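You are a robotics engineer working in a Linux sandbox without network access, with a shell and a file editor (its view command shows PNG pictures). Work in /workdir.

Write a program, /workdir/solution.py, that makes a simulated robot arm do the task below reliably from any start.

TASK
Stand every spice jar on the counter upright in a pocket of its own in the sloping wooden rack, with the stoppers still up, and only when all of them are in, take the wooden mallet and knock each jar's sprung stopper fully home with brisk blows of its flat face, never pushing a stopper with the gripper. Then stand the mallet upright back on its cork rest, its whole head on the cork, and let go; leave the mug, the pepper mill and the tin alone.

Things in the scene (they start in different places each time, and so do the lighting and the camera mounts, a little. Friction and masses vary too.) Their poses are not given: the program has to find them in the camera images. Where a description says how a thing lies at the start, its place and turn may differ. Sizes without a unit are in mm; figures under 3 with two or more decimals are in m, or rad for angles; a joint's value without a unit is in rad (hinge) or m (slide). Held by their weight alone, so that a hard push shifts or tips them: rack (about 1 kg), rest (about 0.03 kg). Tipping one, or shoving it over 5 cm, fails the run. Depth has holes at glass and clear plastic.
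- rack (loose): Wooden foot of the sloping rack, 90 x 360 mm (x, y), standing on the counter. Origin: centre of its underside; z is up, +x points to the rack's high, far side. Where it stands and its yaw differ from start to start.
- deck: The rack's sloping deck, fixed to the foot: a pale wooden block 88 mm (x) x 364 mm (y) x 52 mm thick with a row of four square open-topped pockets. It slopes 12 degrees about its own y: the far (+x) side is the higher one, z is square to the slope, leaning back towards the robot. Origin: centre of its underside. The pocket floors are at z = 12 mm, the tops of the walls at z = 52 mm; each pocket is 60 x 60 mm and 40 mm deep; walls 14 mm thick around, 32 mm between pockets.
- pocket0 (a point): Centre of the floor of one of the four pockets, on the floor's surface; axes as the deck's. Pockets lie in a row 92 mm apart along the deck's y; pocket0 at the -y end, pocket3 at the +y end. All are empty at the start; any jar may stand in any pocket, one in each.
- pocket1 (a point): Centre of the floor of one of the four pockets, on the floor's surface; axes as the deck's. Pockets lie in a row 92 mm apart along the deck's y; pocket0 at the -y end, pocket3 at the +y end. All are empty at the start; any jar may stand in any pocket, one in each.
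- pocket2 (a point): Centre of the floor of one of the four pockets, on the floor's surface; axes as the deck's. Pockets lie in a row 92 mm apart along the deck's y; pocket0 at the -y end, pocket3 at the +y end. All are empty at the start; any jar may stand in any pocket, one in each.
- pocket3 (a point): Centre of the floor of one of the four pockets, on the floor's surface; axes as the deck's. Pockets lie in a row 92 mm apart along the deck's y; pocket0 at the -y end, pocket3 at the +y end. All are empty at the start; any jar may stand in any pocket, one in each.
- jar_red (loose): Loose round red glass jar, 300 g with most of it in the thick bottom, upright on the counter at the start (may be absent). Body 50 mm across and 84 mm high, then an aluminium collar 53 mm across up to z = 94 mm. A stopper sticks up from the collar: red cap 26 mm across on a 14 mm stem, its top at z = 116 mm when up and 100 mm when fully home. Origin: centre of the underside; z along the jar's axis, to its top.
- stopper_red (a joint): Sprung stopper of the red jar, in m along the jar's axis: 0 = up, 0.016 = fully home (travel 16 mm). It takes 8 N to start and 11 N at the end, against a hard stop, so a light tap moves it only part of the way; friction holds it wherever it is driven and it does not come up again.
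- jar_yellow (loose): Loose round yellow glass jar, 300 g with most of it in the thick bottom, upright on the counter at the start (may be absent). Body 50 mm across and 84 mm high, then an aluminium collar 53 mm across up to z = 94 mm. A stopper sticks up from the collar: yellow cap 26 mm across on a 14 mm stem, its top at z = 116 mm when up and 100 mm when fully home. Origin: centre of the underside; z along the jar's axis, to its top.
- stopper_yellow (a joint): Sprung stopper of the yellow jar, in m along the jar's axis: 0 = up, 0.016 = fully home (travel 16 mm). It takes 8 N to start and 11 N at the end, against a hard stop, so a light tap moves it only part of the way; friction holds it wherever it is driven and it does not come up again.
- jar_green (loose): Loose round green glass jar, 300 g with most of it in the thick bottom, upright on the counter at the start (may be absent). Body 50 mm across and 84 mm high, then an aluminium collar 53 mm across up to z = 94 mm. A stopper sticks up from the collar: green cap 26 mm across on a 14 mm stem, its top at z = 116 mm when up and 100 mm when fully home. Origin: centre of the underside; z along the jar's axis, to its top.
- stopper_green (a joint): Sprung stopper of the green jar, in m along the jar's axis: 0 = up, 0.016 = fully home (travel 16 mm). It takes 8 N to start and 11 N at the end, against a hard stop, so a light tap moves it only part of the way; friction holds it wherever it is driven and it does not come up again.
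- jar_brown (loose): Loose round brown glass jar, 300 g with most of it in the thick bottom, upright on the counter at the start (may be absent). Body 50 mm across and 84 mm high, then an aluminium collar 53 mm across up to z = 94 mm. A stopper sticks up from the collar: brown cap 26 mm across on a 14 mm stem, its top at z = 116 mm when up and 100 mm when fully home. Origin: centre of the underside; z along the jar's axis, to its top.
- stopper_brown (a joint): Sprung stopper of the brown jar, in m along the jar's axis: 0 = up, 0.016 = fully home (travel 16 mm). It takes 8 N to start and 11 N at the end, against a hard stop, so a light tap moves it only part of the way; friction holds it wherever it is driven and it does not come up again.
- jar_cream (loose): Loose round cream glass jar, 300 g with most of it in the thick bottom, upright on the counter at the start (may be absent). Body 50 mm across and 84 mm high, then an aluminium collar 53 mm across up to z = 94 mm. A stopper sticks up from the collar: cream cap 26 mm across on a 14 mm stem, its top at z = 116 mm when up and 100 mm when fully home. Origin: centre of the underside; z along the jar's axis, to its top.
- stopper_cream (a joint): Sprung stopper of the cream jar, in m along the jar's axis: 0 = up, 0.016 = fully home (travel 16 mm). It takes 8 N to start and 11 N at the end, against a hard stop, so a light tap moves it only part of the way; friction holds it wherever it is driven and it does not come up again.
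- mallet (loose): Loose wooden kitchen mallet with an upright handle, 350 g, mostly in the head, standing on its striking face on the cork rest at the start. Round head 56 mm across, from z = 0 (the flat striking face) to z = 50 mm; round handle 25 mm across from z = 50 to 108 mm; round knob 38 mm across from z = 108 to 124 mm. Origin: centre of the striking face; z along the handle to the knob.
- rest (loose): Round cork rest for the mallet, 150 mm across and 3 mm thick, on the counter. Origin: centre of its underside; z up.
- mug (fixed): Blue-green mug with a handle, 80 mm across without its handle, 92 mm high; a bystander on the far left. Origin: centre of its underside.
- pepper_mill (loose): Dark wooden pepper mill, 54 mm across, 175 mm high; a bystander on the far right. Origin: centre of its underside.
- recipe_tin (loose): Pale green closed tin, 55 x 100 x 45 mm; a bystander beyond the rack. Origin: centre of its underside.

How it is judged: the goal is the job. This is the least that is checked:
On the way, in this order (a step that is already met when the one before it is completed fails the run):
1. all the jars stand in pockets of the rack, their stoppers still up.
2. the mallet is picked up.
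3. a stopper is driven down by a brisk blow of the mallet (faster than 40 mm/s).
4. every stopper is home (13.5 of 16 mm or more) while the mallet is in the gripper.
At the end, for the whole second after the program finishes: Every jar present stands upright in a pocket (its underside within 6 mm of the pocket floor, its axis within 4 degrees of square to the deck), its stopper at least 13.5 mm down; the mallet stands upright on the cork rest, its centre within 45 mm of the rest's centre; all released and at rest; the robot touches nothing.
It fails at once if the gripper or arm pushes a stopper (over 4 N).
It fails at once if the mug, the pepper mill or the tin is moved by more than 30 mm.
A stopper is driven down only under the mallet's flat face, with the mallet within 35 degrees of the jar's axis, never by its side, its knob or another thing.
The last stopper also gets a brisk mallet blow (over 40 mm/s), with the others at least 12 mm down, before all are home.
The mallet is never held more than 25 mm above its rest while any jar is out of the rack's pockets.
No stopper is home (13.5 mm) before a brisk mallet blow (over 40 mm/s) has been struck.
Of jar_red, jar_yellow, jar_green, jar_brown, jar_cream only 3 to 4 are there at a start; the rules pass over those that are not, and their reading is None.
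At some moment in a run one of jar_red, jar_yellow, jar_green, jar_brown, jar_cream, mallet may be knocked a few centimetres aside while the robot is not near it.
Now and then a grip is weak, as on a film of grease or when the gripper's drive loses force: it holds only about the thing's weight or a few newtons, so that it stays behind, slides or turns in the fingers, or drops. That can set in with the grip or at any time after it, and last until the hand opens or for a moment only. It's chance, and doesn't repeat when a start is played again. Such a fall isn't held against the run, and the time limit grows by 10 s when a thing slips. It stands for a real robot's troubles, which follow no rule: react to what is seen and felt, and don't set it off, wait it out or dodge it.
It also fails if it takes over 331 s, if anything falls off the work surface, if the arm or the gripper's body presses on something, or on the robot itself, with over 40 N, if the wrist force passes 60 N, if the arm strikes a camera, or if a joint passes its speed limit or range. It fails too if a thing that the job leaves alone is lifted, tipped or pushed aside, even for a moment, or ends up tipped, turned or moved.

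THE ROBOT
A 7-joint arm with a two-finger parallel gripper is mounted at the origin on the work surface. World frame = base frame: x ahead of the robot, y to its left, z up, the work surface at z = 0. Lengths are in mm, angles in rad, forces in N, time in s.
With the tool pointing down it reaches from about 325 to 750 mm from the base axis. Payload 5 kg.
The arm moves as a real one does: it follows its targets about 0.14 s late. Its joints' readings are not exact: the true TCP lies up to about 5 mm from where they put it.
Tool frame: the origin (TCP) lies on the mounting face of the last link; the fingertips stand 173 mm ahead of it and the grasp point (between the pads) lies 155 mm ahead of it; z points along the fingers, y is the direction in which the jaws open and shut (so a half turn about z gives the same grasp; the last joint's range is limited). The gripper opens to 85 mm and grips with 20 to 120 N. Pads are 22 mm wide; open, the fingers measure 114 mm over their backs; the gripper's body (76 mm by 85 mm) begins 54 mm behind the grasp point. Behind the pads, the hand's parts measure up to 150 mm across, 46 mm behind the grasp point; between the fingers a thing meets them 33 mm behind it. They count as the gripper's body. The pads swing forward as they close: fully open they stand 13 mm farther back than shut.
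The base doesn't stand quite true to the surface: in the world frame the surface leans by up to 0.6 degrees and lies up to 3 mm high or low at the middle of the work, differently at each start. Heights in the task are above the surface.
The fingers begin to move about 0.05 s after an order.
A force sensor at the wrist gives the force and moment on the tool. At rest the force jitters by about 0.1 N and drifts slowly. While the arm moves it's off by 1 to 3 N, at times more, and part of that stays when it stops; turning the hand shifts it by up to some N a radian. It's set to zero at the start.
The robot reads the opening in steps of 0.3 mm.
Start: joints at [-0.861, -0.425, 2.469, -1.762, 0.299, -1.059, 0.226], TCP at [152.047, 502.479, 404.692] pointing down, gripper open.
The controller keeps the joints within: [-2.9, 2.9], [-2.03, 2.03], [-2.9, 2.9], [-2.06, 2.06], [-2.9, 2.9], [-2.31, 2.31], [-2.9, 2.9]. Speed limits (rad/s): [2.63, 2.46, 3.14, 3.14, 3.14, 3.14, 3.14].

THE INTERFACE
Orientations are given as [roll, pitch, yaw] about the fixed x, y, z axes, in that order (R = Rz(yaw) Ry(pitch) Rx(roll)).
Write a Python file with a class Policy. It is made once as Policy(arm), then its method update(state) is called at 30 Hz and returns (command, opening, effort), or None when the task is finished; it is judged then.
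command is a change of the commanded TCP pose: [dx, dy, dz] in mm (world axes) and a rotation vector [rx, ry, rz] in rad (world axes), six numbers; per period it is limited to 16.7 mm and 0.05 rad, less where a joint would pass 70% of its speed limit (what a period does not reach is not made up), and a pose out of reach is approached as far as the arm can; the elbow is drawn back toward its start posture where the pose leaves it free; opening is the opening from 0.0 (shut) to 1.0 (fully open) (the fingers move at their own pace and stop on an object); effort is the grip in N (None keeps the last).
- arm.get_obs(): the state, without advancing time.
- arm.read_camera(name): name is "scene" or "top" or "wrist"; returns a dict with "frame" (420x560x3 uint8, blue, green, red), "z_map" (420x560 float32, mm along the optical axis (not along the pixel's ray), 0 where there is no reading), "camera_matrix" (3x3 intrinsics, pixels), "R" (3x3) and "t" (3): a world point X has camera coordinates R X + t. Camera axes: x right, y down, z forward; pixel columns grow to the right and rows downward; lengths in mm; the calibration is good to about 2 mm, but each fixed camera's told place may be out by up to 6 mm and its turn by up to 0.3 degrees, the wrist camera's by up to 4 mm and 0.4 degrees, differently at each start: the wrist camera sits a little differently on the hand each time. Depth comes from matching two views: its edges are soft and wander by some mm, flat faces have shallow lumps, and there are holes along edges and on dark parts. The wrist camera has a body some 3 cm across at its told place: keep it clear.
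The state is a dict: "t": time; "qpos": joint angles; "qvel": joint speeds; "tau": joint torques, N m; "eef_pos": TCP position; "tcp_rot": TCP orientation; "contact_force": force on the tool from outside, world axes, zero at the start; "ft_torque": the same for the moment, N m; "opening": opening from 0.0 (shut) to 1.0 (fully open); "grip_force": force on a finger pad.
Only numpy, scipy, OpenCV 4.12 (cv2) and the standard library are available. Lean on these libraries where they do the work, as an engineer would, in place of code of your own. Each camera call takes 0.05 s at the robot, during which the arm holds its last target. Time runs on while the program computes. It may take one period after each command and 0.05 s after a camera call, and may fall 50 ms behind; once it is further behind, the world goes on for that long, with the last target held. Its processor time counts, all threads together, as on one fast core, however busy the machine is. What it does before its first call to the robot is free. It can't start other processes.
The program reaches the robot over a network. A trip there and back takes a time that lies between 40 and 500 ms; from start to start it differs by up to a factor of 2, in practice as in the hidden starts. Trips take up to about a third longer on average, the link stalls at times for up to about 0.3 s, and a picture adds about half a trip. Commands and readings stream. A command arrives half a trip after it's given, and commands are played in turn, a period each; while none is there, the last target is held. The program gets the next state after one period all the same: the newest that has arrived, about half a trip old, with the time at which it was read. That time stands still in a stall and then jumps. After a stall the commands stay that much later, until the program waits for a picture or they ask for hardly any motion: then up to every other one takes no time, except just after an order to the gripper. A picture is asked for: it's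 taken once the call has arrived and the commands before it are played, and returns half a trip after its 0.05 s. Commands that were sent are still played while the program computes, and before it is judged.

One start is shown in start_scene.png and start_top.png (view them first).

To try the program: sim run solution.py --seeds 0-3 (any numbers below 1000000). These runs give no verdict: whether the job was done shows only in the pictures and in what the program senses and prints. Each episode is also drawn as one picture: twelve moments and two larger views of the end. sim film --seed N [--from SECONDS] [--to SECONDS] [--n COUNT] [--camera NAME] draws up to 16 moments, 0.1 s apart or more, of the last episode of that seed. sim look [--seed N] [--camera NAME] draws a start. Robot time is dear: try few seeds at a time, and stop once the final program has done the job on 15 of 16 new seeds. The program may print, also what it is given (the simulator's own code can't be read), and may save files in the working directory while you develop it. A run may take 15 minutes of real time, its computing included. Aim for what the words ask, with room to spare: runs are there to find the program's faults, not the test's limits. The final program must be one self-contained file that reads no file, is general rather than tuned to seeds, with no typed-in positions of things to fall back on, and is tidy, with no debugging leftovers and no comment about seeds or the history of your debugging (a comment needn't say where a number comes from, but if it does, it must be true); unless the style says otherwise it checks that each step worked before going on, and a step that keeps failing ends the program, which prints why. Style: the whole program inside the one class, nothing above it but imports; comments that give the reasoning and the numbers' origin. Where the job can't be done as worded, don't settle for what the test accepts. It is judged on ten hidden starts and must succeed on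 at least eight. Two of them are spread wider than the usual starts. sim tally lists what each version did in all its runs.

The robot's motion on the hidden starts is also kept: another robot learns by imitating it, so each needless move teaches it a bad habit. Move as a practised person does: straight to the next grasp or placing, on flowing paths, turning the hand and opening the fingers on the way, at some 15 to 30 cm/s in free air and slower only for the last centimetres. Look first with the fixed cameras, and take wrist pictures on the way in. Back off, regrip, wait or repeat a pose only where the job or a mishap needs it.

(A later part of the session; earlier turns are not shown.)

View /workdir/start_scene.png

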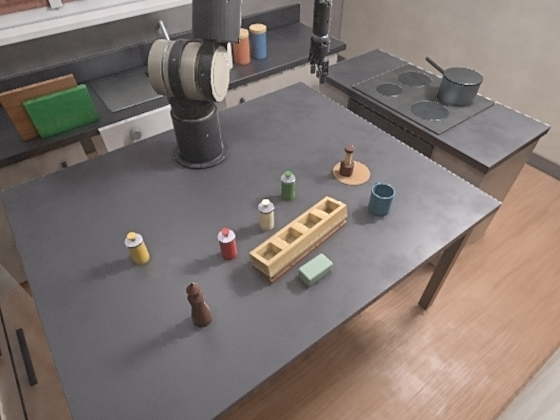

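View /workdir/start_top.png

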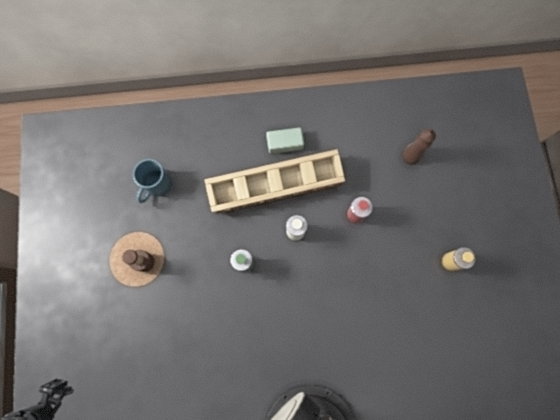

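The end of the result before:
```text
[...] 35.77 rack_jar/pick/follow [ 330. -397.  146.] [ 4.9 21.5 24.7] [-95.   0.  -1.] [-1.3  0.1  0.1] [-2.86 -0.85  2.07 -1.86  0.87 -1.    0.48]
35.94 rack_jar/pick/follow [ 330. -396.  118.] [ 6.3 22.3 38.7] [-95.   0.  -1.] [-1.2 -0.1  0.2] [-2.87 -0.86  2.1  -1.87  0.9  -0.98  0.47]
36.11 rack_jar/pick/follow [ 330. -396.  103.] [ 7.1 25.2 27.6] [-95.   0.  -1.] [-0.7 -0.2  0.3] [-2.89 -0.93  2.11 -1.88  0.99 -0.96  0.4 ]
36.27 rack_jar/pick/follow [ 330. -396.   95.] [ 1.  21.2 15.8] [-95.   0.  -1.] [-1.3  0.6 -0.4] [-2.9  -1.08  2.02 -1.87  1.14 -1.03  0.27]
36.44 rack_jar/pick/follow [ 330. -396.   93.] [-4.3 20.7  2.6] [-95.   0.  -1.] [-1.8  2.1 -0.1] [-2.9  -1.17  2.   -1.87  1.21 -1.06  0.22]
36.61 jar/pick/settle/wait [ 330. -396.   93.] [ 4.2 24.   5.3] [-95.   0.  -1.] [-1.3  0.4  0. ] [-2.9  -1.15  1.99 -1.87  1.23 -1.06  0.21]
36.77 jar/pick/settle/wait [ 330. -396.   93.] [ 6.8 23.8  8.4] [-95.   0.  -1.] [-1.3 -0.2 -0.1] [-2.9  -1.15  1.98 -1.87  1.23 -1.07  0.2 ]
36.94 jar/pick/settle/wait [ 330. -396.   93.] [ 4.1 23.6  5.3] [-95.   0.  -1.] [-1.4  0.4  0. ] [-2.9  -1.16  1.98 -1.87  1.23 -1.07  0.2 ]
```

```bash
cd /workdir/dev; cat > ctl.py <<'E'
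from tr import *
import sys;sys.path.insert(0,'..')
from solution import Policy as P_
A=P_.JOINT_AXES;LK=P_.LINKS
def fk(q):
    R=np.eye(3);p=np.zeros(3);o=[];a=[]
    for i in range(7):
        R=R@Ro.from_rotvec(q[i]*A[i]).as_matrix();o.append(p);a.append(R@A[i]);p=p+R@LK[i]
    a=np.array(a);return p,R*[-1,-1,1],np.c_[np.cross(a,p-np.array(o))/300,a].T
if __name__=='__main__':
  L,P=load('../data/r218294_3592.pkl');L=[l for l in L if l[1]['t']<24.5]
  q0=L[0][1]['qpos'];Q=np.array([l[1]['qpos'] for l in L])
  for g in(0,.005,.01,.015,.02,.03,.05):
    q=q0.copy();out=[]
    for l in L:
        for it in range(2):
            p,R,J=fk(q);e=np.r_[(l[2]-p)/300,Ro.from_matrix(l[3]@R.T).as_rotvec()];Ji=np.linalg.pinv(J)
            q=q+Ji@e+(it==0)*g*(np.eye(7)-Ji@J)@(q0-q)
        out.append(q)
    d=np.array(out)[:-6]-Q[6:];print(g,np.sqrt((d**2).mean(0)),abs(d).max(0))
E
python3 ctl.py
```

```text
0 [0.04 0.05 0.1  0.01 0.11 0.03 0.11] [0.08 0.09 0.18 0.02 0.19 0.05 0.18]
0.005 [0.04 0.05 0.09 0.01 0.1  0.03 0.1 ] [0.07 0.1  0.16 0.02 0.18 0.07 0.17]
0.01 [0.04 0.05 0.09 0.01 0.1  0.03 0.09] [0.06 0.1  0.16 0.02 0.18 0.07 0.18]
0.015 [0.03 0.05 0.09 0.01 0.1  0.03 0.09] [0.06 0.1  0.16 0.02 0.18 0.07 0.18]
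0.02 [0.03 0.05 0.09 0.01 0.1  0.03 0.09] [0.06 0.1  0.16 0.02 0.18 0.07 0.18]
0.03 [0.03 0.04 0.09 0.01 0.09 0.03 0.09] [0.06 0.1  0.16 0.02 0.18 0.07 0.17]
0.05 [0.03 0.04 0.08 0.01 0.09 0.03 0.09] [0.06 0.1  0.16 0.02 0.18 0.07 0.17]
```

```bash
cd /workdir/dev; cat > ctl2.py <<'E'
from ctl import *
L,P=load('../data/r218294_3592.pkl');L=[l for l in L if l[1]['t']<24.5]
q0=L[0][1]['qpos'];Q=np.array([l[1]['qpos'] for l in L]);T=np.array([l[1]['t'] for l in L])
N=[];y=[]
for i in range(3,len(Q)-3,2):
    if T[i+3]-T[i-3]>.21: continue
    n=np.linalg.svd(fk(Q[i])[2])[2][-1];n*=np.sign(n[2]);N.append(n*(q0-Q[i]));y.append(n@(Q[i+3]-Q[i-3])/6)
N=np.array(N);y=np.array(y);np.set_printoptions(precision=4)
print(y.std());w=np.linalg.lstsq(N,y,rcond=None)[0];print(w,(N@w-y).std())
import itertools
r=[]
for m in itertools.product((0,1),repeat=7):
    if any(m):a=N@m;g=a@y/(a@a);r.append(((a*g-y).std(),m,g))
for x in sorted(r)[:6]:print(x)
E
python3 ctl2.py
```

```text
0.0037791681215382476
[-0.0013 -0.0886 -0.0202  0.2698  0.0615  0.0924  0.0007] 0.0034712085660204865
(np.float64(0.003614862061848239), (0, 0, 0, 1, 0, 0, 0), np.float64(0.20924506978509286))
(np.float64(0.0037356685070480465), (0, 0, 0, 1, 0, 1, 0), np.float64(0.01036774802423404))
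(np.float64(0.003750742648193296), (0, 1, 1, 0, 0, 0, 0), np.float64(-0.0047989704678930226))
(np.float64(0.0037561650569390595), (0, 0, 1, 0, 0, 0, 0), np.float64(-0.00718035012227007))
(np.float64(0.0037571721475608277), (0, 0, 1, 0, 1, 0, 0), np.float64(-0.0020037931457750997))
(np.float64(0.0037598250890857996), (0, 1, 1, 1, 0, 0, 0), np.float64(-0.00383401081158679))
```

```bash
cd /workdir/dev; cat > ctl3.py <<'E'
from ctl import *
def pts(q):
    R=np.eye(3);p=np.zeros(3);o=[]
    for i in range(7):
        R=R@Ro.from_rotvec(q[i]*A[i]).as_matrix();p=p+R@LK[i];o.append(p)
    return o
def sw(q):
    o=pts(q);s=o[0];e=o[2];w=o[4];u=(w-s)/np.linalg.norm(w-s);v=np.array([0,0,1])-u[2]*u;v/=np.linalg.norm(v);return np.arctan2((e-s)@np.cross(u,v),(e-s)@v)
for f in('../data/r218294_3592.pkl','../data/ex.pkl'):
  L,P=load(f);L=[l for l in L if l[1]['t']<(24.5 if 'r2' in f else 16)]
  q0=L[0][1]['qpos'];Q=np.array([l[1]['qpos'] for l in L])
  for i in range(3,len(Q)-3,12):
    n=np.linalg.svd(fk(Q[i])[2])[2][-1];n*=np.sign(n[2]);d=(Q[i+3]-Q[i-3])/6*30
    print('%.1f'%L[i][1]['t'],Q[i],'sw %.2f'%sw(Q[i]),pts(Q[i])[2].round(),'n',n,'nv %.3f nerr %.3f |v| %.2f'%(n@d,n@(q0-Q[i]),np.linalg.norm(d)))
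E
python3 ctl3.py
```

```text
0.9 [-0.86 -0.43  2.47 -1.76  0.3  -1.06  0.23] sw -0.14 [ 63. 211. 771.] n [-0.34  0.24  0.66 -0.01 -0.42  0.03  0.47] nv -0.000 nerr 0.000 |v| 0.00
1.3 [-0.87 -0.4   2.46 -1.83  0.29 -1.03  0.21] sw -0.13 [ 72. 201. 775.] n [-0.34  0.25  0.66 -0.01 -0.41  0.03  0.47] nv 0.002 nerr 0.001 |v| 0.45
1.7 [-0.97 -0.36  2.42 -1.93  0.33 -1.    0.2 ] sw -0.11 [ 99. 178. 779.] n [-0.33  0.27  0.64 -0.03 -0.4   0.04  0.5 ] nv 0.000 nerr -0.003 |v| 0.49
2.1 [-1.17 -0.43  2.41 -1.95  0.43 -1.02  0.21] sw -0.18 [122. 179. 772.] n [-0.29  0.3   0.62 -0.03 -0.41  0.08  0.52] nv -0.003 nerr 0.002 |v| 0.67
2.5 [-1.42 -0.53  2.43 -1.91  0.51 -1.06  0.19] sw -0.25 [157. 184. 758.] n [-0.26  0.32  0.6  -0.03 -0.42  0.11  0.53] nv -0.001 nerr 0.013 |v| 0.76
2.9 [-1.65 -0.61  2.47 -1.88  0.53 -1.08  0.11] sw -0.30 [199. 177. 742.] n [-0.26  0.32  0.59 -0.03 -0.43  0.12  0.52] nv 0.029 nerr 0.012 |v| 0.32
3.4 [-1.67 -0.61  2.49 -1.88  0.53 -1.05  0.09] sw -0.30 [206. 176. 740.] n [-0.27  0.31  0.59 -0.03 -0.44  0.12  0.52] nv 0.029 nerr -0.001 |v| 0.37
3.8 [-1.76 -0.72  2.58 -1.9   0.59 -0.94  0.04] sw -0.34 [232. 201. 713.] n [-0.26  0.29  0.56 -0.03 -0.48  0.14  0.54] nv -0.005 nerr 0.009 |v| 0.33
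4.2 [-1.77 -0.74  2.61 -1.9   0.6  -0.9   0.03] sw -0.33 [238. 205. 707.] n [-0.26  0.28  0.55 -0.03 -0.49  0.14  0.54] nv 0.004 nerr 0.007 |v| 0.03
4.6 [-1.77 -0.74  2.61 -1.9   0.6  -0.9   0.03] sw -0.34 [238. 205. 706.] n [-0.26  0.28  0.55 -0.03 -0.49  0.14  0.54] nv 0.005 nerr 0.006 |v| 0.01
5.0 [-1.77 -0.74  2.61 -1.9   0.6  -0.91  0.03] sw -0.33 [238. 204. 707.] n [-0.26  0.28  0.55 -0.03 -0.49  0.14  0.54] nv 0.011 nerr 0.001 |v| 0.20
5.4 [-1.8  -0.67  2.53 -1.82  0.53 -1.03  0.05] sw -0.32 [234. 172. 726.] n [-0.27  0.29  0.59 -0.03 -0.47  0.12  0.52] nv 0.052 nerr -0.017 |v| 0.62
5.8 [-1.94 -0.68  2.48 -1.67  0.49 -1.07  0.08] sw -0.33 [252. 136. 728.] n [-0.25  0.29  0.6  -0.03 -0.49  0.11  0.49] nv 0.088 nerr -0.031 |v| 0.59
6.2 [-2.13 -0.75  2.5  -1.45  0.49 -1.12  0.1 ] sw -0.35 [289. 110. 709.] n [-0.23  0.27  0.61 -0.03 -0.53  0.11  0.45] nv 0.097 nerr -0.054 |v| 0.69
6.7 [-2.18 -0.79  2.54 -1.4   0.48 -1.11  0.1 ] sw -0.35 [305. 106. 698.] n [-0.24  0.25  0.62 -0.03 -0.55  0.1   0.44] nv 0.068 nerr -0.101 |v| 0.10
7.1 [-2.23 -0.83  2.58 -1.39  0.47 -1.07  0.1 ] sw -0.35 [321. 103. 683.] n [-0.24  0.24  0.61 -0.03 -0.56  0.1   0.44] nv 0.067 nerr -0.131 |v| 0.25
7.5 [-2.25 -0.88  2.62 -1.38  0.47 -1.02  0.1 ] sw -0.35 [334. 106. 669.] n [-0.24  0.23  0.59 -0.03 -0.58  0.1   0.44] nv 0.049 nerr -0.154 |v| 0.11
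7.9 [-2.26 -0.88  2.64 -1.38  0.46 -1.01  0.11] sw -0.34 [338. 105. 666.] n [-0.24  0.22  0.59 -0.03 -0.58  0.1   0.44] nv 0.040 nerr -0.177 |v| 0.04
8.3 [-2.26 -0.88  2.64 -1.38  0.45 -1.01  0.11] sw -0.33 [338. 103. 667.] n [-0.24  0.22  0.59 -0.02 -0.58  0.09  0.44] nv 0.039 nerr -0.198 |v| 0.10
8.7 [-2.23 -0.77  2.61 -1.4   0.42 -1.09  0.13] sw -0.30 [311.  88. 698.] n [-0.26  0.23  0.62 -0.02 -0.54  0.08  0.44] nv 0.035 nerr -0.246 |v| 0.47
9.1 [-2.24 -0.66  2.55 -1.59  0.42 -1.01  0.16] sw -0.28 [283.  54. 727.] n [-0.27  0.25  0.61 -0.02 -0.52  0.08  0.47] nv 0.037 nerr -0.269 |v| 0.67
9.5 [-2.3  -0.64  2.55 -1.73  0.44 -0.91  0.14] sw -0.27 [279.  27. 733.] n [-0.27  0.25  0.58 -0.03 -0.52  0.09  0.5 ] nv 0.044 nerr -0.272 |v| 0.22
10.0 [-2.33 -0.65  2.57 -1.74  0.44 -0.87  0.13] sw -0.27 [286.  24. 729.] n [-0.27  0.24  0.57 -0.03 -0.53  0.09  0.51] nv 0.043 nerr -0.284 |v| 0.40
10.4 [-2.39 -0.75  2.65 -1.77  0.48 -0.76  0.09] sw -0.30 [318.  29. 703.] n [-0.25  0.22  0.52 -0.04 -0.57  0.11  0.53] nv 0.010 nerr -0.259 |v| 0.24
10.8 [-2.4  -0.76  2.67 -1.77  0.49 -0.73  0.09] sw -0.30 [322.  29. 699.] n [-0.24  0.21  0.51 -0.04 -0.58  0.11  0.54] nv 0.007 nerr -0.261 |v| 0.02
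11.2 [-2.4  -0.76  2.67 -1.77  0.48 -0.73  0.09] sw -0.30 [323.  29. 698.] n [-0.25  0.21  0.51 -0.04 -0.58  0.11  0.54] nv 0.012 nerr -0.266 |v| 0.01
11.6 [-2.4  -0.75  2.67 -1.77  0.48 -0.74  0.1 ] sw -0.29 [321.  28. 700.] n [-0.25  0.21  0.51 -0.04 -0.57  0.11  0.54] nv 0.016 nerr -0.277 |v| 0.25
12.0 [-2.35 -0.64  2.59 -1.74  0.42 -0.86  0.13] sw -0.26 [286.  17. 729.] n [-0.27  0.23  0.57 -0.03 -0.53  0.08  0.51] nv 0.017 nerr -0.329 |v| 0.40
12.4 [-2.27 -0.55  2.59 -1.73  0.35 -0.78  0.05] sw -0.20 [262.  14. 747.] n [-0.29  0.2   0.57 -0.03 -0.54  0.07  0.51] nv -0.009 nerr -0.347 |v| 0.34
12.9 [-2.28 -0.6   2.62 -1.71  0.36 -0.72  0.02] sw -0.22 [276.  24. 737.] n [-0.27  0.19  0.54 -0.04 -0.57  0.07  0.52] nv -0.003 nerr -0.307 |v| 0.07
13.3 [-2.29 -0.63  2.64 -1.72  0.38 -0.66  0.  ] sw -0.23 [285.  31. 730.] n [-0.25  0.19  0.51 -0.05 -0.59  0.08  0.53] nv -0.022 nerr -0.274 |v| 0.33
13.7 [-2.33 -0.7   2.68 -1.72  0.41 -0.6  -0.02] sw -0.25 [305.  38. 713.] n [-0.23  0.17  0.47 -0.06 -0.62  0.1   0.55] nv -0.016 nerr -0.233 |v| 0.17
14.1 [-2.34 -0.71  2.69 -1.71  0.42 -0.59 -0.03] sw -0.25 [311.  40. 708.] n [-0.23  0.17  0.46 -0.06 -0.62  0.1   0.55] nv -0.013 nerr -0.217 |v| 0.02
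14.5 [-2.34 -0.72  2.69 -1.71  0.42 -0.59 -0.03] sw -0.26 [311.  41. 708.] n [-0.22  0.17  0.46 -0.06 -0.62  0.1   0.55] nv -0.019 nerr -0.211 |v| 0.05
14.9 [-2.29 -0.63  2.62 -1.73  0.39 -0.66 -0.01] sw -0.24 [284.  32. 731.] n [-0.25  0.19  0.51 -0.05 -0.59  0.09  0.53] nv -0.018 nerr -0.243 |v| 0.55
15.3 [-2.3  -0.51  2.56 -1.85  0.38 -0.68 -0.03] sw -0.19 [249.  -7. 756.] n [-0.27  0.21  0.53 -0.05 -0.55  0.08  0.54] nv -0.009 nerr -0.266 |v| 0.39
15.7 [-2.38 -0.49  2.49 -1.91  0.41 -0.72  0.02] sw -0.21 [237. -33. 761.] n [-0.25  0.24  0.53 -0.06 -0.53  0.09  0.55] nv 0.001 nerr -0.242 |v| 0.38
16.1 [-2.52 -0.52  2.46 -1.91  0.45 -0.79  0.06] sw -0.24 [236. -58. 758.] n [-0.23  0.27  0.53 -0.06 -0.52  0.11  0.55] nv -0.001 nerr -0.219 |v| 0.49
16.5 [-2.72 -0.58  2.45 -1.87  0.48 -0.85  0.05] sw -0.28 [239. -94. 749.] n [-0.23  0.28  0.54 -0.06 -0.52  0.12  0.54] nv -0.003 nerr -0.212 |v| 0.61
17.1 [-2.86 -0.62  2.45 -1.84  0.51 -0.87 -0.05] sw -0.32 [ 240. -122.  740.] n [-0.22  0.29  0.54 -0.06 -0.52  0.13  0.54] nv -0.133 nerr -0.144 |v| 0.17
17.5 [-2.88 -0.68  2.43 -1.82  0.59 -0.85 -0.13] sw -0.37 [ 258. -120.  729.] n [-0.19  0.3   0.52 -0.06 -0.54  0.16  0.53] nv -0.738 nerr 0.012 |v| 0.93
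17.9 [-2.89 -0.86  2.39 -1.81  0.78 -0.8  -0.3 ] sw -0.51 [ 312. -106.  687.] n [-0.15  0.32  0.48 -0.07 -0.56  0.25  0.52] nv -0.324 nerr 0.349 |v| 0.38
18.3 [-2.89 -0.87  2.38 -1.81  0.82 -0.8  -0.33] sw -0.52 [ 316. -106.  684.] n [-0.14  0.32  0.48 -0.06 -0.56  0.26  0.52] nv -0.011 nerr 0.396 |v| 0.01
18.7 [-2.89 -0.88  2.38 -1.81  0.82 -0.8  -0.33] sw -0.52 [ 317. -105.  683.] n [-0.14  0.32  0.48 -0.06 -0.56  0.26  0.52] nv -0.002 nerr 0.399 |v| 0.00
19.1 [-2.89 -0.87  2.38 -1.81  0.81 -0.81 -0.33] sw -0.52 [ 316. -105.  684.] n [-0.14  0.32  0.48 -0.06 -0.56  0.26  0.52] nv 0.000 nerr 0.403 |v| 0.20
19.5 [-2.77 -0.8   2.29 -1.8   0.77 -0.88 -0.27] sw -0.52 [299. -69. 707.] n [-0.12  0.35  0.48 -0.07 -0.54  0.25  0.51] nv 0.008 nerr 0.449 |v| 0.59
19.9 [-2.59 -0.72  2.28 -1.8   0.71 -0.88 -0.28] sw -0.46 [281. -31. 727.] n [-0.12  0.34  0.49 -0.08 -0.55  0.23  0.52] nv 0.146 nerr 0.418 |v| 0.48
20.3 [-2.49 -0.65  2.34 -1.78  0.64 -0.83 -0.33] sw -0.37 [266. -18. 740.] n [-0.16  0.31  0.5  -0.07 -0.56  0.2   0.52] nv 0.135 nerr 0.314 |v| 0.40
20.7 [-2.43 -0.64  2.42 -1.69  0.58 -0.81 -0.36] sw -0.33 [271.  -6. 739.] n [-0.19  0.27  0.53 -0.06 -0.57  0.17  0.51] nv 0.113 nerr 0.198 |v| 0.42
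21.2 [-2.42 -0.7   2.49 -1.6   0.56 -0.8  -0.31] sw -0.33 [295.  11. 721.] n [-0.21  0.24  0.53 -0.06 -0.59  0.15  0.5 ] nv 0.123 nerr 0.125 |v| 0.16
21.6 [-2.44 -0.71  2.52 -1.61  0.56 -0.76 -0.31] sw -0.32 [298.   6. 719.] n [-0.21  0.23  0.52 -0.05 -0.59  0.15  0.5 ] nv 0.085 nerr 0.087 |v| 0.31
22.0 [-2.48 -0.76  2.59 -1.61  0.57 -0.69 -0.31] sw -0.32 [319.   6. 702.] n [-0.21  0.21  0.5  -0.06 -0.61  0.15  0.51] nv 0.069 nerr 0.070 |v| 0.23
22.4 [-2.5  -0.78  2.62 -1.61  0.57 -0.67 -0.31] sw -0.32 [326.   3. 695.] n [-0.21  0.2   0.49 -0.06 -0.62  0.15  0.52] nv 0.058 nerr 0.048 |v| 0.07
22.8 [-2.5  -0.78  2.63 -1.61  0.55 -0.66 -0.3 ] sw -0.31 [327.   2. 695.] n [-0.21  0.2   0.49 -0.05 -0.62  0.15  0.52] nv 0.045 nerr 0.027 |v| 0.05
23.2 [-2.49 -0.74  2.61 -1.62  0.53 -0.69 -0.28] sw -0.30 [316.  -2. 705.] n [-0.22  0.2   0.5  -0.05 -0.61  0.14  0.51] nv 0.036 nerr -0.009 |v| 0.48
23.6 [-2.46 -0.6   2.55 -1.72  0.49 -0.73 -0.27] sw -0.25 [270. -26. 740.] n [-0.24  0.22  0.53 -0.05 -0.57  0.12  0.52] nv 0.041 nerr -0.062 |v| 0.53
24.0 [-2.49 -0.54  2.46 -1.85  0.5  -0.73 -0.2 ] sw -0.25 [243. -47. 755.] n [-0.22  0.25  0.52 -0.06 -0.55  0.13  0.54] nv 0.015 nerr -0.036 |v| 0.42
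24.4 [-2.55 -0.55  2.38 -1.9   0.54 -0.77 -0.1 ] sw -0.29 [235. -59. 757.] n [-0.18  0.29  0.5  -0.07 -0.54  0.15  0.56] nv 0.006 nerr 0.024 |v| 0.41
0.4 [-0.86 -0.43  2.47 -1.76  0.3  -1.06  0.23] sw -0.14 [ 63. 211. 771.] n [-0.34  0.24  0.66 -0.01 -0.42  0.03  0.47] nv 0.000 nerr -0.000 |v| 0.00
0.8 [-0.89 -0.43  2.47 -1.76  0.3  -1.06  0.21] sw -0.15 [ 67. 212. 770.] n [-0.33  0.25  0.66 -0.01 -0.42  0.03  0.47] nv 0.003 nerr -0.000 |v| 0.21
1.2 [-1.   -0.47  2.47 -1.73  0.33 -1.06  0.18] sw -0.18 [ 82. 216. 765.] n [-0.32  0.25  0.65 -0.02 -0.44  0.04  0.47] nv 0.012 nerr -0.000 |v| 0.42
1.6 [-1.17 -0.54  2.49 -1.66  0.36 -1.07  0.13] sw -0.22 [109. 224. 755.] n [-0.3   0.25  0.64 -0.02 -0.47  0.06  0.47] nv 0.023 nerr -0.001 |v| 0.60
2.0 [-1.38 -0.63  2.52 -1.54  0.4  -1.1   0.09] sw -0.27 [146. 235. 736.] n [-0.27  0.25  0.63 -0.02 -0.5   0.07  0.46] nv 0.038 nerr -0.004 |v| 0.70
2.4 [-1.57 -0.73  2.54 -1.38  0.42 -1.16  0.09] sw -0.31 [190. 242. 711.] n [-0.25  0.24  0.64 -0.02 -0.53  0.08  0.43] nv 0.050 nerr -0.010 |v| 0.70
2.8 [-1.73 -0.83  2.57 -1.21  0.44 -1.22  0.11] sw -0.34 [232. 243. 685.] n [-0.23  0.23  0.65 -0.02 -0.56  0.08  0.39] nv 0.059 nerr -0.019 |v| 0.58
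3.2 [-1.82 -0.89  2.59 -1.09  0.44 -1.27  0.13] sw -0.35 [259. 241. 665.] n [-0.21  0.22  0.66 -0.02 -0.58  0.07  0.37] nv 0.083 nerr -0.036 |v| 0.29
3.7 [-1.83 -0.9   2.61 -1.07  0.43 -1.28  0.15] sw -0.34 [264. 239. 663.] n [-0.21  0.21  0.66 -0.02 -0.58  0.07  0.36] nv 0.050 nerr -0.067 |v| 0.05
4.2 [-1.84 -0.89  2.62 -1.08  0.42 -1.27  0.15] sw -0.33 [265. 236. 665.] n [-0.22  0.21  0.66 -0.01 -0.58  0.06  0.36] nv 0.039 nerr -0.093 |v| 0.25
4.6 [-1.78 -0.8   2.59 -1.27  0.41 -1.19  0.19] sw -0.31 [243. 220. 693.] n [-0.25  0.23  0.65 -0.01 -0.55  0.07  0.41] nv 0.043 nerr -0.129 |v| 0.87
5.0 [-1.66 -0.64  2.52 -1.57  0.41 -1.06  0.28] sw -0.27 [206. 187. 734.] n [-0.27  0.25  0.62 -0.02 -0.5   0.08  0.46] nv 0.044 nerr -0.161 |v| 1.06
5.4 [-1.5  -0.46  2.4  -1.87  0.38 -0.96  0.39] sw -0.21 [171. 143. 769.] n [-0.26  0.3   0.59 -0.05 -0.47  0.07  0.52] nv 0.014 nerr -0.171 |v| 1.08
5.8 [-1.27 -0.4   2.1  -2.05  0.48 -0.92  0.33] sw -0.21 [127. 129. 783.] n [-0.    0.43  0.36 -0.11 -0.53  0.13  0.61] nv -1.830 nerr 0.101 |v| 1.98
6.4 [-1.25 -0.6   1.89 -2.06  0.71 -0.99  0.08] sw -0.47 [ 82. 200. 761.] n [ 0.14  0.48  0.27 -0.12 -0.51  0.26  0.58] nv 0.028 nerr 0.536 |v| 0.13
6.9 [-1.25 -0.61  1.89 -2.06  0.71 -1.    0.07] sw -0.49 [ 80. 204. 759.] n [ 0.14  0.48  0.27 -0.12 -0.51  0.27  0.57] nv -0.321 nerr 0.548 |v| 0.36
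7.3 [-1.41 -0.96  1.85 -2.06  1.09 -1.08 -0.3 ] sw -0.86 [ 87. 311. 679.] n [ 0.1   0.51  0.37 -0.08 -0.42  0.46  0.45] nv -1.295 nerr 1.114 |v| 1.44
7.8 [-1.42 -0.99  1.83 -2.06  1.15 -1.11 -0.36] sw -0.88 [ 89. 317. 672.] n [ 0.1   0.51  0.37 -0.07 -0.4   0.49  0.42] nv -0.289 nerr 1.178 |v| 0.31
8.2 [-1.48 -1.22  1.76 -2.06  1.34 -1.25 -0.52] sw -1.12 [ 95. 373. 596.] n [ 0.11  0.53  0.41 -0.05 -0.33  0.58  0.3 ] nv -1.358 nerr 1.443 |v| 1.42
8.6 [-1.55 -1.54  1.62 -2.06  1.56 -1.5  -0.66] sw -1.45 [107. 421. 469.] n [ 0.14  0.53  0.45 -0.04 -0.25  0.64  0.14] nv -0.622 nerr 1.785 |v| 0.65
9.2 [-1.56 -1.55  1.61 -2.06  1.58 -1.53 -0.67] sw -1.46 [108. 421. 467.] n [ 0.15  0.53  0.45 -0.04 -0.25  0.65  0.12] nv -0.032 nerr 1.805 |v| 0.06
9.6 [-1.56 -1.56  1.61 -2.06  1.58 -1.53 -0.67] sw -1.47 [108. 422. 463.] n [ 0.15  0.53  0.45 -0.04 -0.25  0.65  0.12] nv 0.001 nerr 1.811 |v| 0.00
9.9 [-1.56 -1.56  1.61 -2.06  1.58 -1.53 -0.67] sw -1.47 [108. 422. 463.] n [ 0.15  0.53  0.45 -0.04 -0.25  0.65  0.12] nv -0.000 nerr 1.811 |v| 0.00
10.5 [-1.56 -1.54  1.58 -2.05  1.54 -1.55 -0.66] sw -1.47 [105. 420. 471.] n [ 0.16  0.52  0.45 -0.05 -0.25  0.64  0.14] nv -0.001 nerr 1.833 |v| 0.44
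10.9 [-1.56 -1.42  1.45 -1.98  1.39 -1.62 -0.6 ] sw -1.47 [ 94. 404. 519.] n [ 0.23  0.5   0.43 -0.07 -0.29  0.61  0.21] nv 0.005 nerr 1.920 |v| 0.71
11.3 [-1.56 -1.33  1.36 -1.9   1.28 -1.69 -0.55] sw -1.46 [ 87. 388. 554.] n [ 0.28  0.48  0.42 -0.08 -0.31  0.58  0.26] nv 0.040 nerr 1.964 |v| 0.18
11.7 [-1.59 -1.31  1.38 -1.89  1.27 -1.65 -0.57] sw -1.42 [100. 381. 561.] n [ 0.27  0.49  0.42 -0.08 -0.33  0.57  0.27] nv 0.116 nerr 1.942 |v| 0.34
12.1 [-1.7  -1.26  1.46 -1.85  1.27 -1.54 -0.62] sw -1.32 [147. 355. 583.] n [ 0.24  0.49  0.42 -0.08 -0.37  0.56  0.26] nv 0.251 nerr 1.880 |v| 0.59
12.5 [-1.84 -1.17  1.59 -1.78  1.25 -1.38 -0.65] sw -1.16 [202. 307. 616.] n [ 0.18  0.49  0.43 -0.08 -0.43  0.53  0.28] nv 0.497 nerr 1.741 |v| 0.79
12.9 [-1.99 -1.07  1.75 -1.68  1.19 -1.22 -0.64] sw -0.98 [247. 244. 649.] n [ 0.11  0.46  0.45 -0.08 -0.49  0.47  0.31] nv 0.489 nerr 1.533 |v| 0.71
13.4 [-2.08 -0.98  1.9  -1.61  1.08 -1.1  -0.59] sw -0.83 [270. 190. 673.] n [ 0.04  0.43  0.47 -0.08 -0.54  0.41  0.36] nv 0.517 nerr 1.292 |v| 0.55
13.8 [-2.08 -0.93  1.96 -1.62  1.02 -1.05 -0.55] sw -0.76 [267. 177. 686.] n [ 0.02  0.42  0.47 -0.08 -0.55  0.38  0.39] nv 0.580 nerr 1.171 |v| 0.58
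14.3 [-2.09 -0.89  2.06 -1.64  0.96 -0.96 -0.5 ] sw -0.68 [272. 161. 692.] n [-0.03  0.39  0.48 -0.08 -0.56  0.35  0.42] nv 0.326 nerr 0.997 |v| 0.53
14.7 [-2.12 -0.87  2.15 -1.65  0.91 -0.9  -0.46] sw -0.62 [279. 145. 697.] n [-0.06  0.36  0.48 -0.08 -0.57  0.32  0.44] nv 0.498 nerr 0.846 |v| 0.50
15.4 [-2.12 -0.83  2.2  -1.67  0.84 -0.86 -0.4 ] sw -0.57 [276. 134. 705.] n [-0.08  0.35  0.48 -0.08 -0.58  0.29  0.47] nv 0.257 nerr 0.729 |v| 0.33
15.8 [-2.   -0.75  2.18 -1.76  0.78 -0.85 -0.31] sw -0.52 [245. 141. 724.] n [-0.07  0.36  0.46 -0.09 -0.57  0.27  0.5 ] nv 0.228 nerr 0.654 |v| 0.66
```

```bash
cd /workdir; python3 - <<'E'
s=open('solution.py').read()
def rep(a,b,n=1):
    global s
    assert s.count(a)>=1,a
    s=s.replace(a,b)
def between(a,b,new):
    global s
    i=s.index(a);j=s.index(b,i);s=s[:i]+new+s[j:]
rep('''    class Dropped(Exception):
        """The held thing has left the fingers."""''','''    class Mishap(Exception):
        """The thing being handled is not in the fingers and has to be sought again."""''')
rep('''except self.Dropped:
                yield from self._after_drop()
        raise self.Failure("a jar''','''except self.Mishap as reason:
                yield from self._recover(jar, reason)
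        raise self.Failure("a jar''')
rep('''except self.Dropped:
                yield from self._after_drop()''','''except self.Mishap as reason:
                yield from self._recover(mallet, reason)''')
rep("            raise self.Dropped\n\n    def _wait",'            raise self.Mishap("slipped from the fingers")\n\n    def _wait')
rep("ready=74.0, effort=40.0","ready=74.0, effort=32.0");rep("ready=62.0, effort=50.0","ready=62.0, effort=45.0")
between("        leans = np.radians(","    def _carry_pose",'''        leans = np.radians([0, 7, 14, 21, 28, 35] if standing else [-60, -45, -30, 0, 30, 45, 60])
        spins = np.radians(np.arange(-120, 121, 15) if standing else np.arange(-180, 180, 15))
        spin, lean = np.array(list(itertools.product(spins, leans))).T
        # Without spin, the hand faces as it will at the rack, or has its jaws level if the thing lies.
        square = self._hand_along(self.rack.rot[:, 0] if standing else self.UP, thing.axis)
        rots = square @ Rotation.from_euler("ZY", np.c_[spin, -lean]).as_matrix()
        keep = (rots[:, 2, 2] < -np.cos(np.radians(50))) & (np.abs(rots[:, 2, 1]) < 0.45)
        rots, spin, lean = rots[keep], spin[keep], lean[keep]
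        cost = self._pose_cost(np.tile(self._grip_point(thing), (len(rots), 1)), rots, thing)
        cost += 4 * lean + 0.8 * np.abs(spin) if standing else 1.5 * np.abs(lean)
        return rots[np.argmin(cost)]

    def _pose_cost(self, points, rots, thing):
        """How hard each pose at this thing is on the joints, plus a penalty for lack of room."""
        room = self._clearance(points, rots, thing.kind.ready, thing)
        # Obstacles are known to about 10 mm, so room is sought up to 20 mm.
        return (self._joint_cost(points, rots) + 0.25 * np.maximum(20 - room[:, :-1].min(axis=1), 0)
                + 2 * np.maximum(4 - room.min(axis=1), 0))

    def _pick(self, thing, grasp):
        point, rot = grasp
        kind = thing.kind
        # Any shift to the side is made at the top, before the fingers are beside the thing.
        above = point + 45 * self.UP
        path = np.vstack([self._bezier(self.pos, self.pos, above + 15 * self.UP, above), point])
        if not ((yield from self._follow(path, rot, turn=(0, 0.4), speed=200, taper=(18, 4.5), guard=12))
                and (yield from self._settle(2.5))):
            raise self.Mishap("could not be reached")
        # The pads swing forward as they shut and press the thing onto the counter with about
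        # the grip's force: close slowly and lightly, and squeeze once the lift has begun. They
        # are told to stop 9 mm inside the thing, so they cannot shut on a stopper if it slips.
        self.effort = self.LIGHT_GRIP
        while self.opening > kind.width - 9:
            self.opening -= 4.0 if self.opening > kind.width + 8 else 1.8
            yield from self._wait(self.DT)
        for _ in range(15):
            if self.state["grip_force"] > 10:
                break
            yield from self._wait(self.DT)
        self.held = thing
        self.in_hand = (thing.base - self.pos) @ self.rot, thing.axis @ self.rot
        # A lying thing hangs out sideways from the pads and needs much more grip.
        self.squeeze = self.pos[2] + 7, kind.effort if self._stands(thing) else 110.0
        # From a pocket or from the rack's rim it must first rise well clear.
        self.exit = self.UP, 15.0 if thing.base[2] < 15 else 50.0

''')
rep('''        like = self._hand_along(self.rack.rot[:, 0], self.rack.rot[:, 2])
        if not (yield''','''        like = self._plan_at_rack([self._pocket_floor(k) + h * self.rack.rot[:, 2] for h in (0, 65)])
        if not (yield''')
rep('''    def _put_in_pocket(self, k):''','''    def _plan_at_rack(self, bases):
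        """The hand's rotation for holding the thing square to the deck at all of these places.

        With the camera on the deck's far side it sees the whole row, so the hand is spun
        away from that only as far as reach and room demand.
        """
        normal = self.rack.rot[:, 2]
        spins = np.radians(np.arange(-90, 91, 15))
        facing = self._carry_pose(bases[0], normal, self._hand_along(self.rack.rot[:, 0], normal))[1]
        rots = Rotation.from_rotvec(np.outer(spins, normal)).as_matrix() @ facing
        points = np.vstack([base - rots @ self.in_hand[0] for base in bases])
        cost = self._pose_cost(points, np.tile(rots, (len(bases), 1, 1)), self.held)
        return rots[np.argmin(cost.reshape(len(bases), -1).max(axis=0) + 1.2 * np.abs(spins))]

    def _put_in_pocket(self, k):''')
between("        room = self._clearance(points, rots, self.held.kind.ready","        return options[best","        best = np.argmin(self._pose_cost(points, rots, self.held))\n")
rep('''        like = self._hand_along(self.rack.rot[:, 0], normal)
        gripped''','''        like = self._plan_at_rack([j.base + h * normal for j in (row[0], row[-1]) for h in (100, 155)])
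        gripped''')
between("    def _after_drop","    # -------",'''    def _recover(self, thing, reason):
        """Opens the hand and seeks the thing, beginning right below the hand."""
        print(f"The {thing.kind.name} {reason} at {self.state['t']:.1f} s; going for it again.")
        self.held, self.opening = None, thing.kind.ready
        x, y = self._measured_pose()[0][:2]
        thing.base, thing.axis = np.array([x, y, self.table @ [x, y, 1]]), self.UP
        yield from self._wait(0.2)
        yield from self._search(thing)

''')
rep('''            yield from self._wait(0.4)
            yield from self._settle(1.0)
''','''            yield from self._wait(0.5)
            self.pos, self.rot = self._measured_pose()
            self.maybe_clipped = False
''')
rep("def _joint_cost(self, joints, points, rots):","def _joint_cost(self, points, rots):")
rep("returns the costs and the joints there.","returns a cost for each.")
rep("count, start, strain = len(joints), joints, 0.0","count, start, strain = len(points), np.array(self.state[\"qpos\"]), 0.0\n        joints = np.tile(start, (count, 1))")
rep("pull = 0.15 *","pull = 0.04 *")
rep("np.abs(joints) - self.JOINT_RANGE + 0.1, 0)","np.abs(joints) - self.JOINT_RANGE + self.JOINT_MARGIN, 0)")
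rep("return travel + 6 * (strain + now) + 30 * np.linalg.norm(error, axis=1), joints","return travel + 5 * strain + 20 * now + 30 * np.linalg.norm(error, axis=1)")
rep("    JAW = 85.0\n","""    JAW = 85.0
    LIGHT_GRIP = 20.0
    # Near a limit the controller swings the elbow about and the hand strays by millimetres,
    # or stops short. The first joint gets most room, since the elbow's drift moves it most.
    JOINT_MARGIN = np.array([0.17, 0.15, 0.15, 0.1, 0.15, 0.15, 0.15])
""")
rep("self.JAW, 20.0\n","self.JAW, self.LIGHT_GRIP\n        self.squeeze = None         # the height from which to grip harder, and how hard\n")
between("        # The controller cuts commands","        if self.held is not None and",'''        # The controller cuts commands short at 70 % of a joint's speed, and at a joint's limit.
        if ((np.abs(self.state["qvel"]) > 0.62 * self.JOINT_SPEED).any()
                or (np.abs(self.state["qpos"]) > self.JOINT_RANGE - 0.01).any()):
            self.maybe_clipped = True
        if self.held is not None and self.pos[2] > self.squeeze[0]:
            self.effort = self.squeeze[1]
''')
between("    def _settle","    def _measured_pose",'''    def _settle(self, tolerance):
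        """Lets the arm catch up with its target. Returns False if it comes to rest elsewhere."""
        for _ in range(25):
            if np.linalg.norm(self._measured_pose()[0] - self.pos) < tolerance:
                return True
            yield from self._wait(self.DT)
        self.pos, self.rot = self._measured_pose()
        return False

''')
rep('''            if arrived or (self._measured_pose()[0] - end) @ axis < 5:
                yield from self._settle(1.0, correct=False)
''','''            if arrived:
                yield from self._settle(1.5)
            if (self.pos - end) @ axis < 5:
''')
rep("            self.exit = axis, 0.0\n            if arrived","            if arrived")
open('solution.py','w').write(s)
E
cd dev; python3 off.py | head -24; cd ..; sim run dev/wrap.py --seeds 1
```

```text
../data/s0_881.pkl 0.107 0.641 [0.   1.01 0.  ] [474.82 448.85] [494.01 454.29   0.  ] [array([557.21,  48.3 ]), array([ 459.72, -118.5 ]), array([ 559.7 , -124.75]), array([ 492.81, -415.55])] [669.65 -73.29  70.14] [-12.02 -12.     0.1 ] 48
    559.0 [-12.02   0.     0.  ] 0.027
    475.0 [-12.02  14.    -0.  ] 0.026
    573.0 [-12.02   7.    -0.  ] 0.026
    645.0 [-12.02   0.     0.  ] 0.026
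    671.0 [2.98 0.   0.  ] 0.022
../data/s1_878.pkl 0.025 0.417 [0.   0.01 0.  ] [488.79 328.74] [495.32 333.17   0.  ] [array([445.25, 134.02]), array([477.65,  49.9 ]), array([ 446.54, -124.09]), array([ 472.35, -228.09])] [631.19   6.21  70.09] [-10.06 -12.    -0.13] 48
    465.0 [-10.06   7.     0.  ] 0.021
    480.0 [-10.06   7.     0.  ] 0.026
    463.0 [-10.06  21.     0.  ] 0.025
    525.0 [-10.06   7.     0.  ] 0.02
    597.0 [-10.06   0.     0.  ] 0.023
../data/s2_883.pkl 0.029 0.313 [ 0.  -0.4  0. ] [391.57 347.62] [382.52 324.68   0.  ] [array([511.36, 125.6 ]), array([ 456.53, -132.65]), array([ 572.89, -143.1 ]), array([ 466.36, -253.5 ])] [683.11  25.42  71.47] [  2.29 -12.    -0.18] 61
    527.0 [2.29 0.   0.  ] 0.026
    475.0 [ 2.29 21.    0.  ] 0.029
    590.0 [2.29 7.   0.  ] 0.026
    531.0 [2.29 7.   0.  ] 0.026
    502.0 [2.29 0.   0.  ] 0.027
../data/s3_879.pkl 0.035 0.336 [ 0.   -3.05  0.  ] [564.17 437.26] [536.78 429.08   0.  ] [array([374.78, 212.49]), array([549.82, -32.26]), array([ 401.84, -335.34]), array([ 325.7 , -395.73])] [655.41  -7.92  69.75] [  9.88 -12.     0.07] 46
    431.0 [ 9.88 14.    0.  ] 0.023
    551.0 [9.88 0.   0.  ] 0.024
    523.0 [ 9.88 21.    0.  ] 0.022
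    513.0 [ 9.88 35.   -0.  ] 0.023
    687.0 [9.88 0.   0.  ] 0.024
seed 1: ran (35.76 s, 0.1 s of it while the program computed)
  peaks (forces smoothed over 0.04 s; joint_speed as a share of its limit): {'wrist_N': 21.18, 'joint_speed': 0.26}
  printed:
    /workdir/data/r218576_4885.pkl
    2.6 locate jar True [376.3 200.7   1.5] [ 3.2 -9.8  1.5] [ 1.1  0.4 57.3]
    5.9 held [20.3 -0.  88.7] [17.4 -0.1 90. ] 1.0 
    8.9 locate jar True [549.1 -40.6  -0.6] [  0.5 -10.7  -0.6] [ 1.   0.1 57.3]
    The jar slipped from the fingers at 11.1 s; going for it again.
    12.2 locate jar True [548.5 -43.9  -0.7] [-0.6 -1.6  0.1] [ 1.3  0.4 57.3]
    13.2 locate jar True [548.1 -42.   -0.5] [-0.5  1.8  0.1] [ 1.3  0.  57.3]
    The jar slipped from the fingers at 15.3 s; going for it again.
    16.5 locate jar True [548.3 -44.1  -0.7] [-0.3 -0.3  0.1] [ 0.9 -0.1 57.3]
    17.4 locate jar True [547.5 -43.5  -0.6] [-0.8  0.6  0.1] [ 1.2  0.  57.3]
    20.6 held [-0.4  0.  91. ] [-1.9  0.5 91.8] 0.6 
    25.1 locate jar True [ 405.  -349.1    1.9] [  3.3 -11.7   1.9] [ 0.9  0.5 57.3]
    28.8 held [41.4  0.  81.1] [39.4 -0.2 83.1] 0.6 
    32.9 locate jar True [ 327.1 -402.9    2.7] [ 2.9 -7.4  2.7] [ 1.5  0.3 57.3]
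    33.4 locate jar True [ 326.3 -403.2    2.8] [-0.8 -0.3  0.1] [ 1.6  0.4 57.3]
    33.4 locate jar True [ 327.2 -403.     2.7] [ 0.9  0.2 -0.1] [ 1.3  0.4 57.3]
    33.4 locate jar True [ 327.1 -403.3    2.7] [-0.1 -0.3  0. ] [ 1.3  0.5 57.3]
    33.4 locate jar True [ 326.3 -403.2    2.8] [-0.9  0.1  0.1] [ 1.9  0.4 57.3]
    33.4 locate jar True [ 326.8 -402.9    2.6] [ 0.5  0.2 -0.2] [ 1.4  0.3 57.3]
    33.4 locate jar True [ 326.7 -403.3    2.6] [-0.1 -0.4  0. ] [ 1.5  0.5 57.3]
    33.4 locate jar True [ 327.  -402.6    2.7] [0.3 0.7 0.1] [ 1.3  0.2 57.3]
    33.4 locate jar True [ 326.5 -402.8    2.7] [-0.5 -0.2 -0. ] [ 1.6  0.2 57.3]
    33.4 locate jar True [ 326.7 -403.4    2.8] [ 0.2 -0.6  0.1] [ 1.4  0.5 57.3]
    Giving up: no safe grasp of the jar was found
seed 1 drawn, picture: /workdir/pics/film_8_1.png
1 run
```

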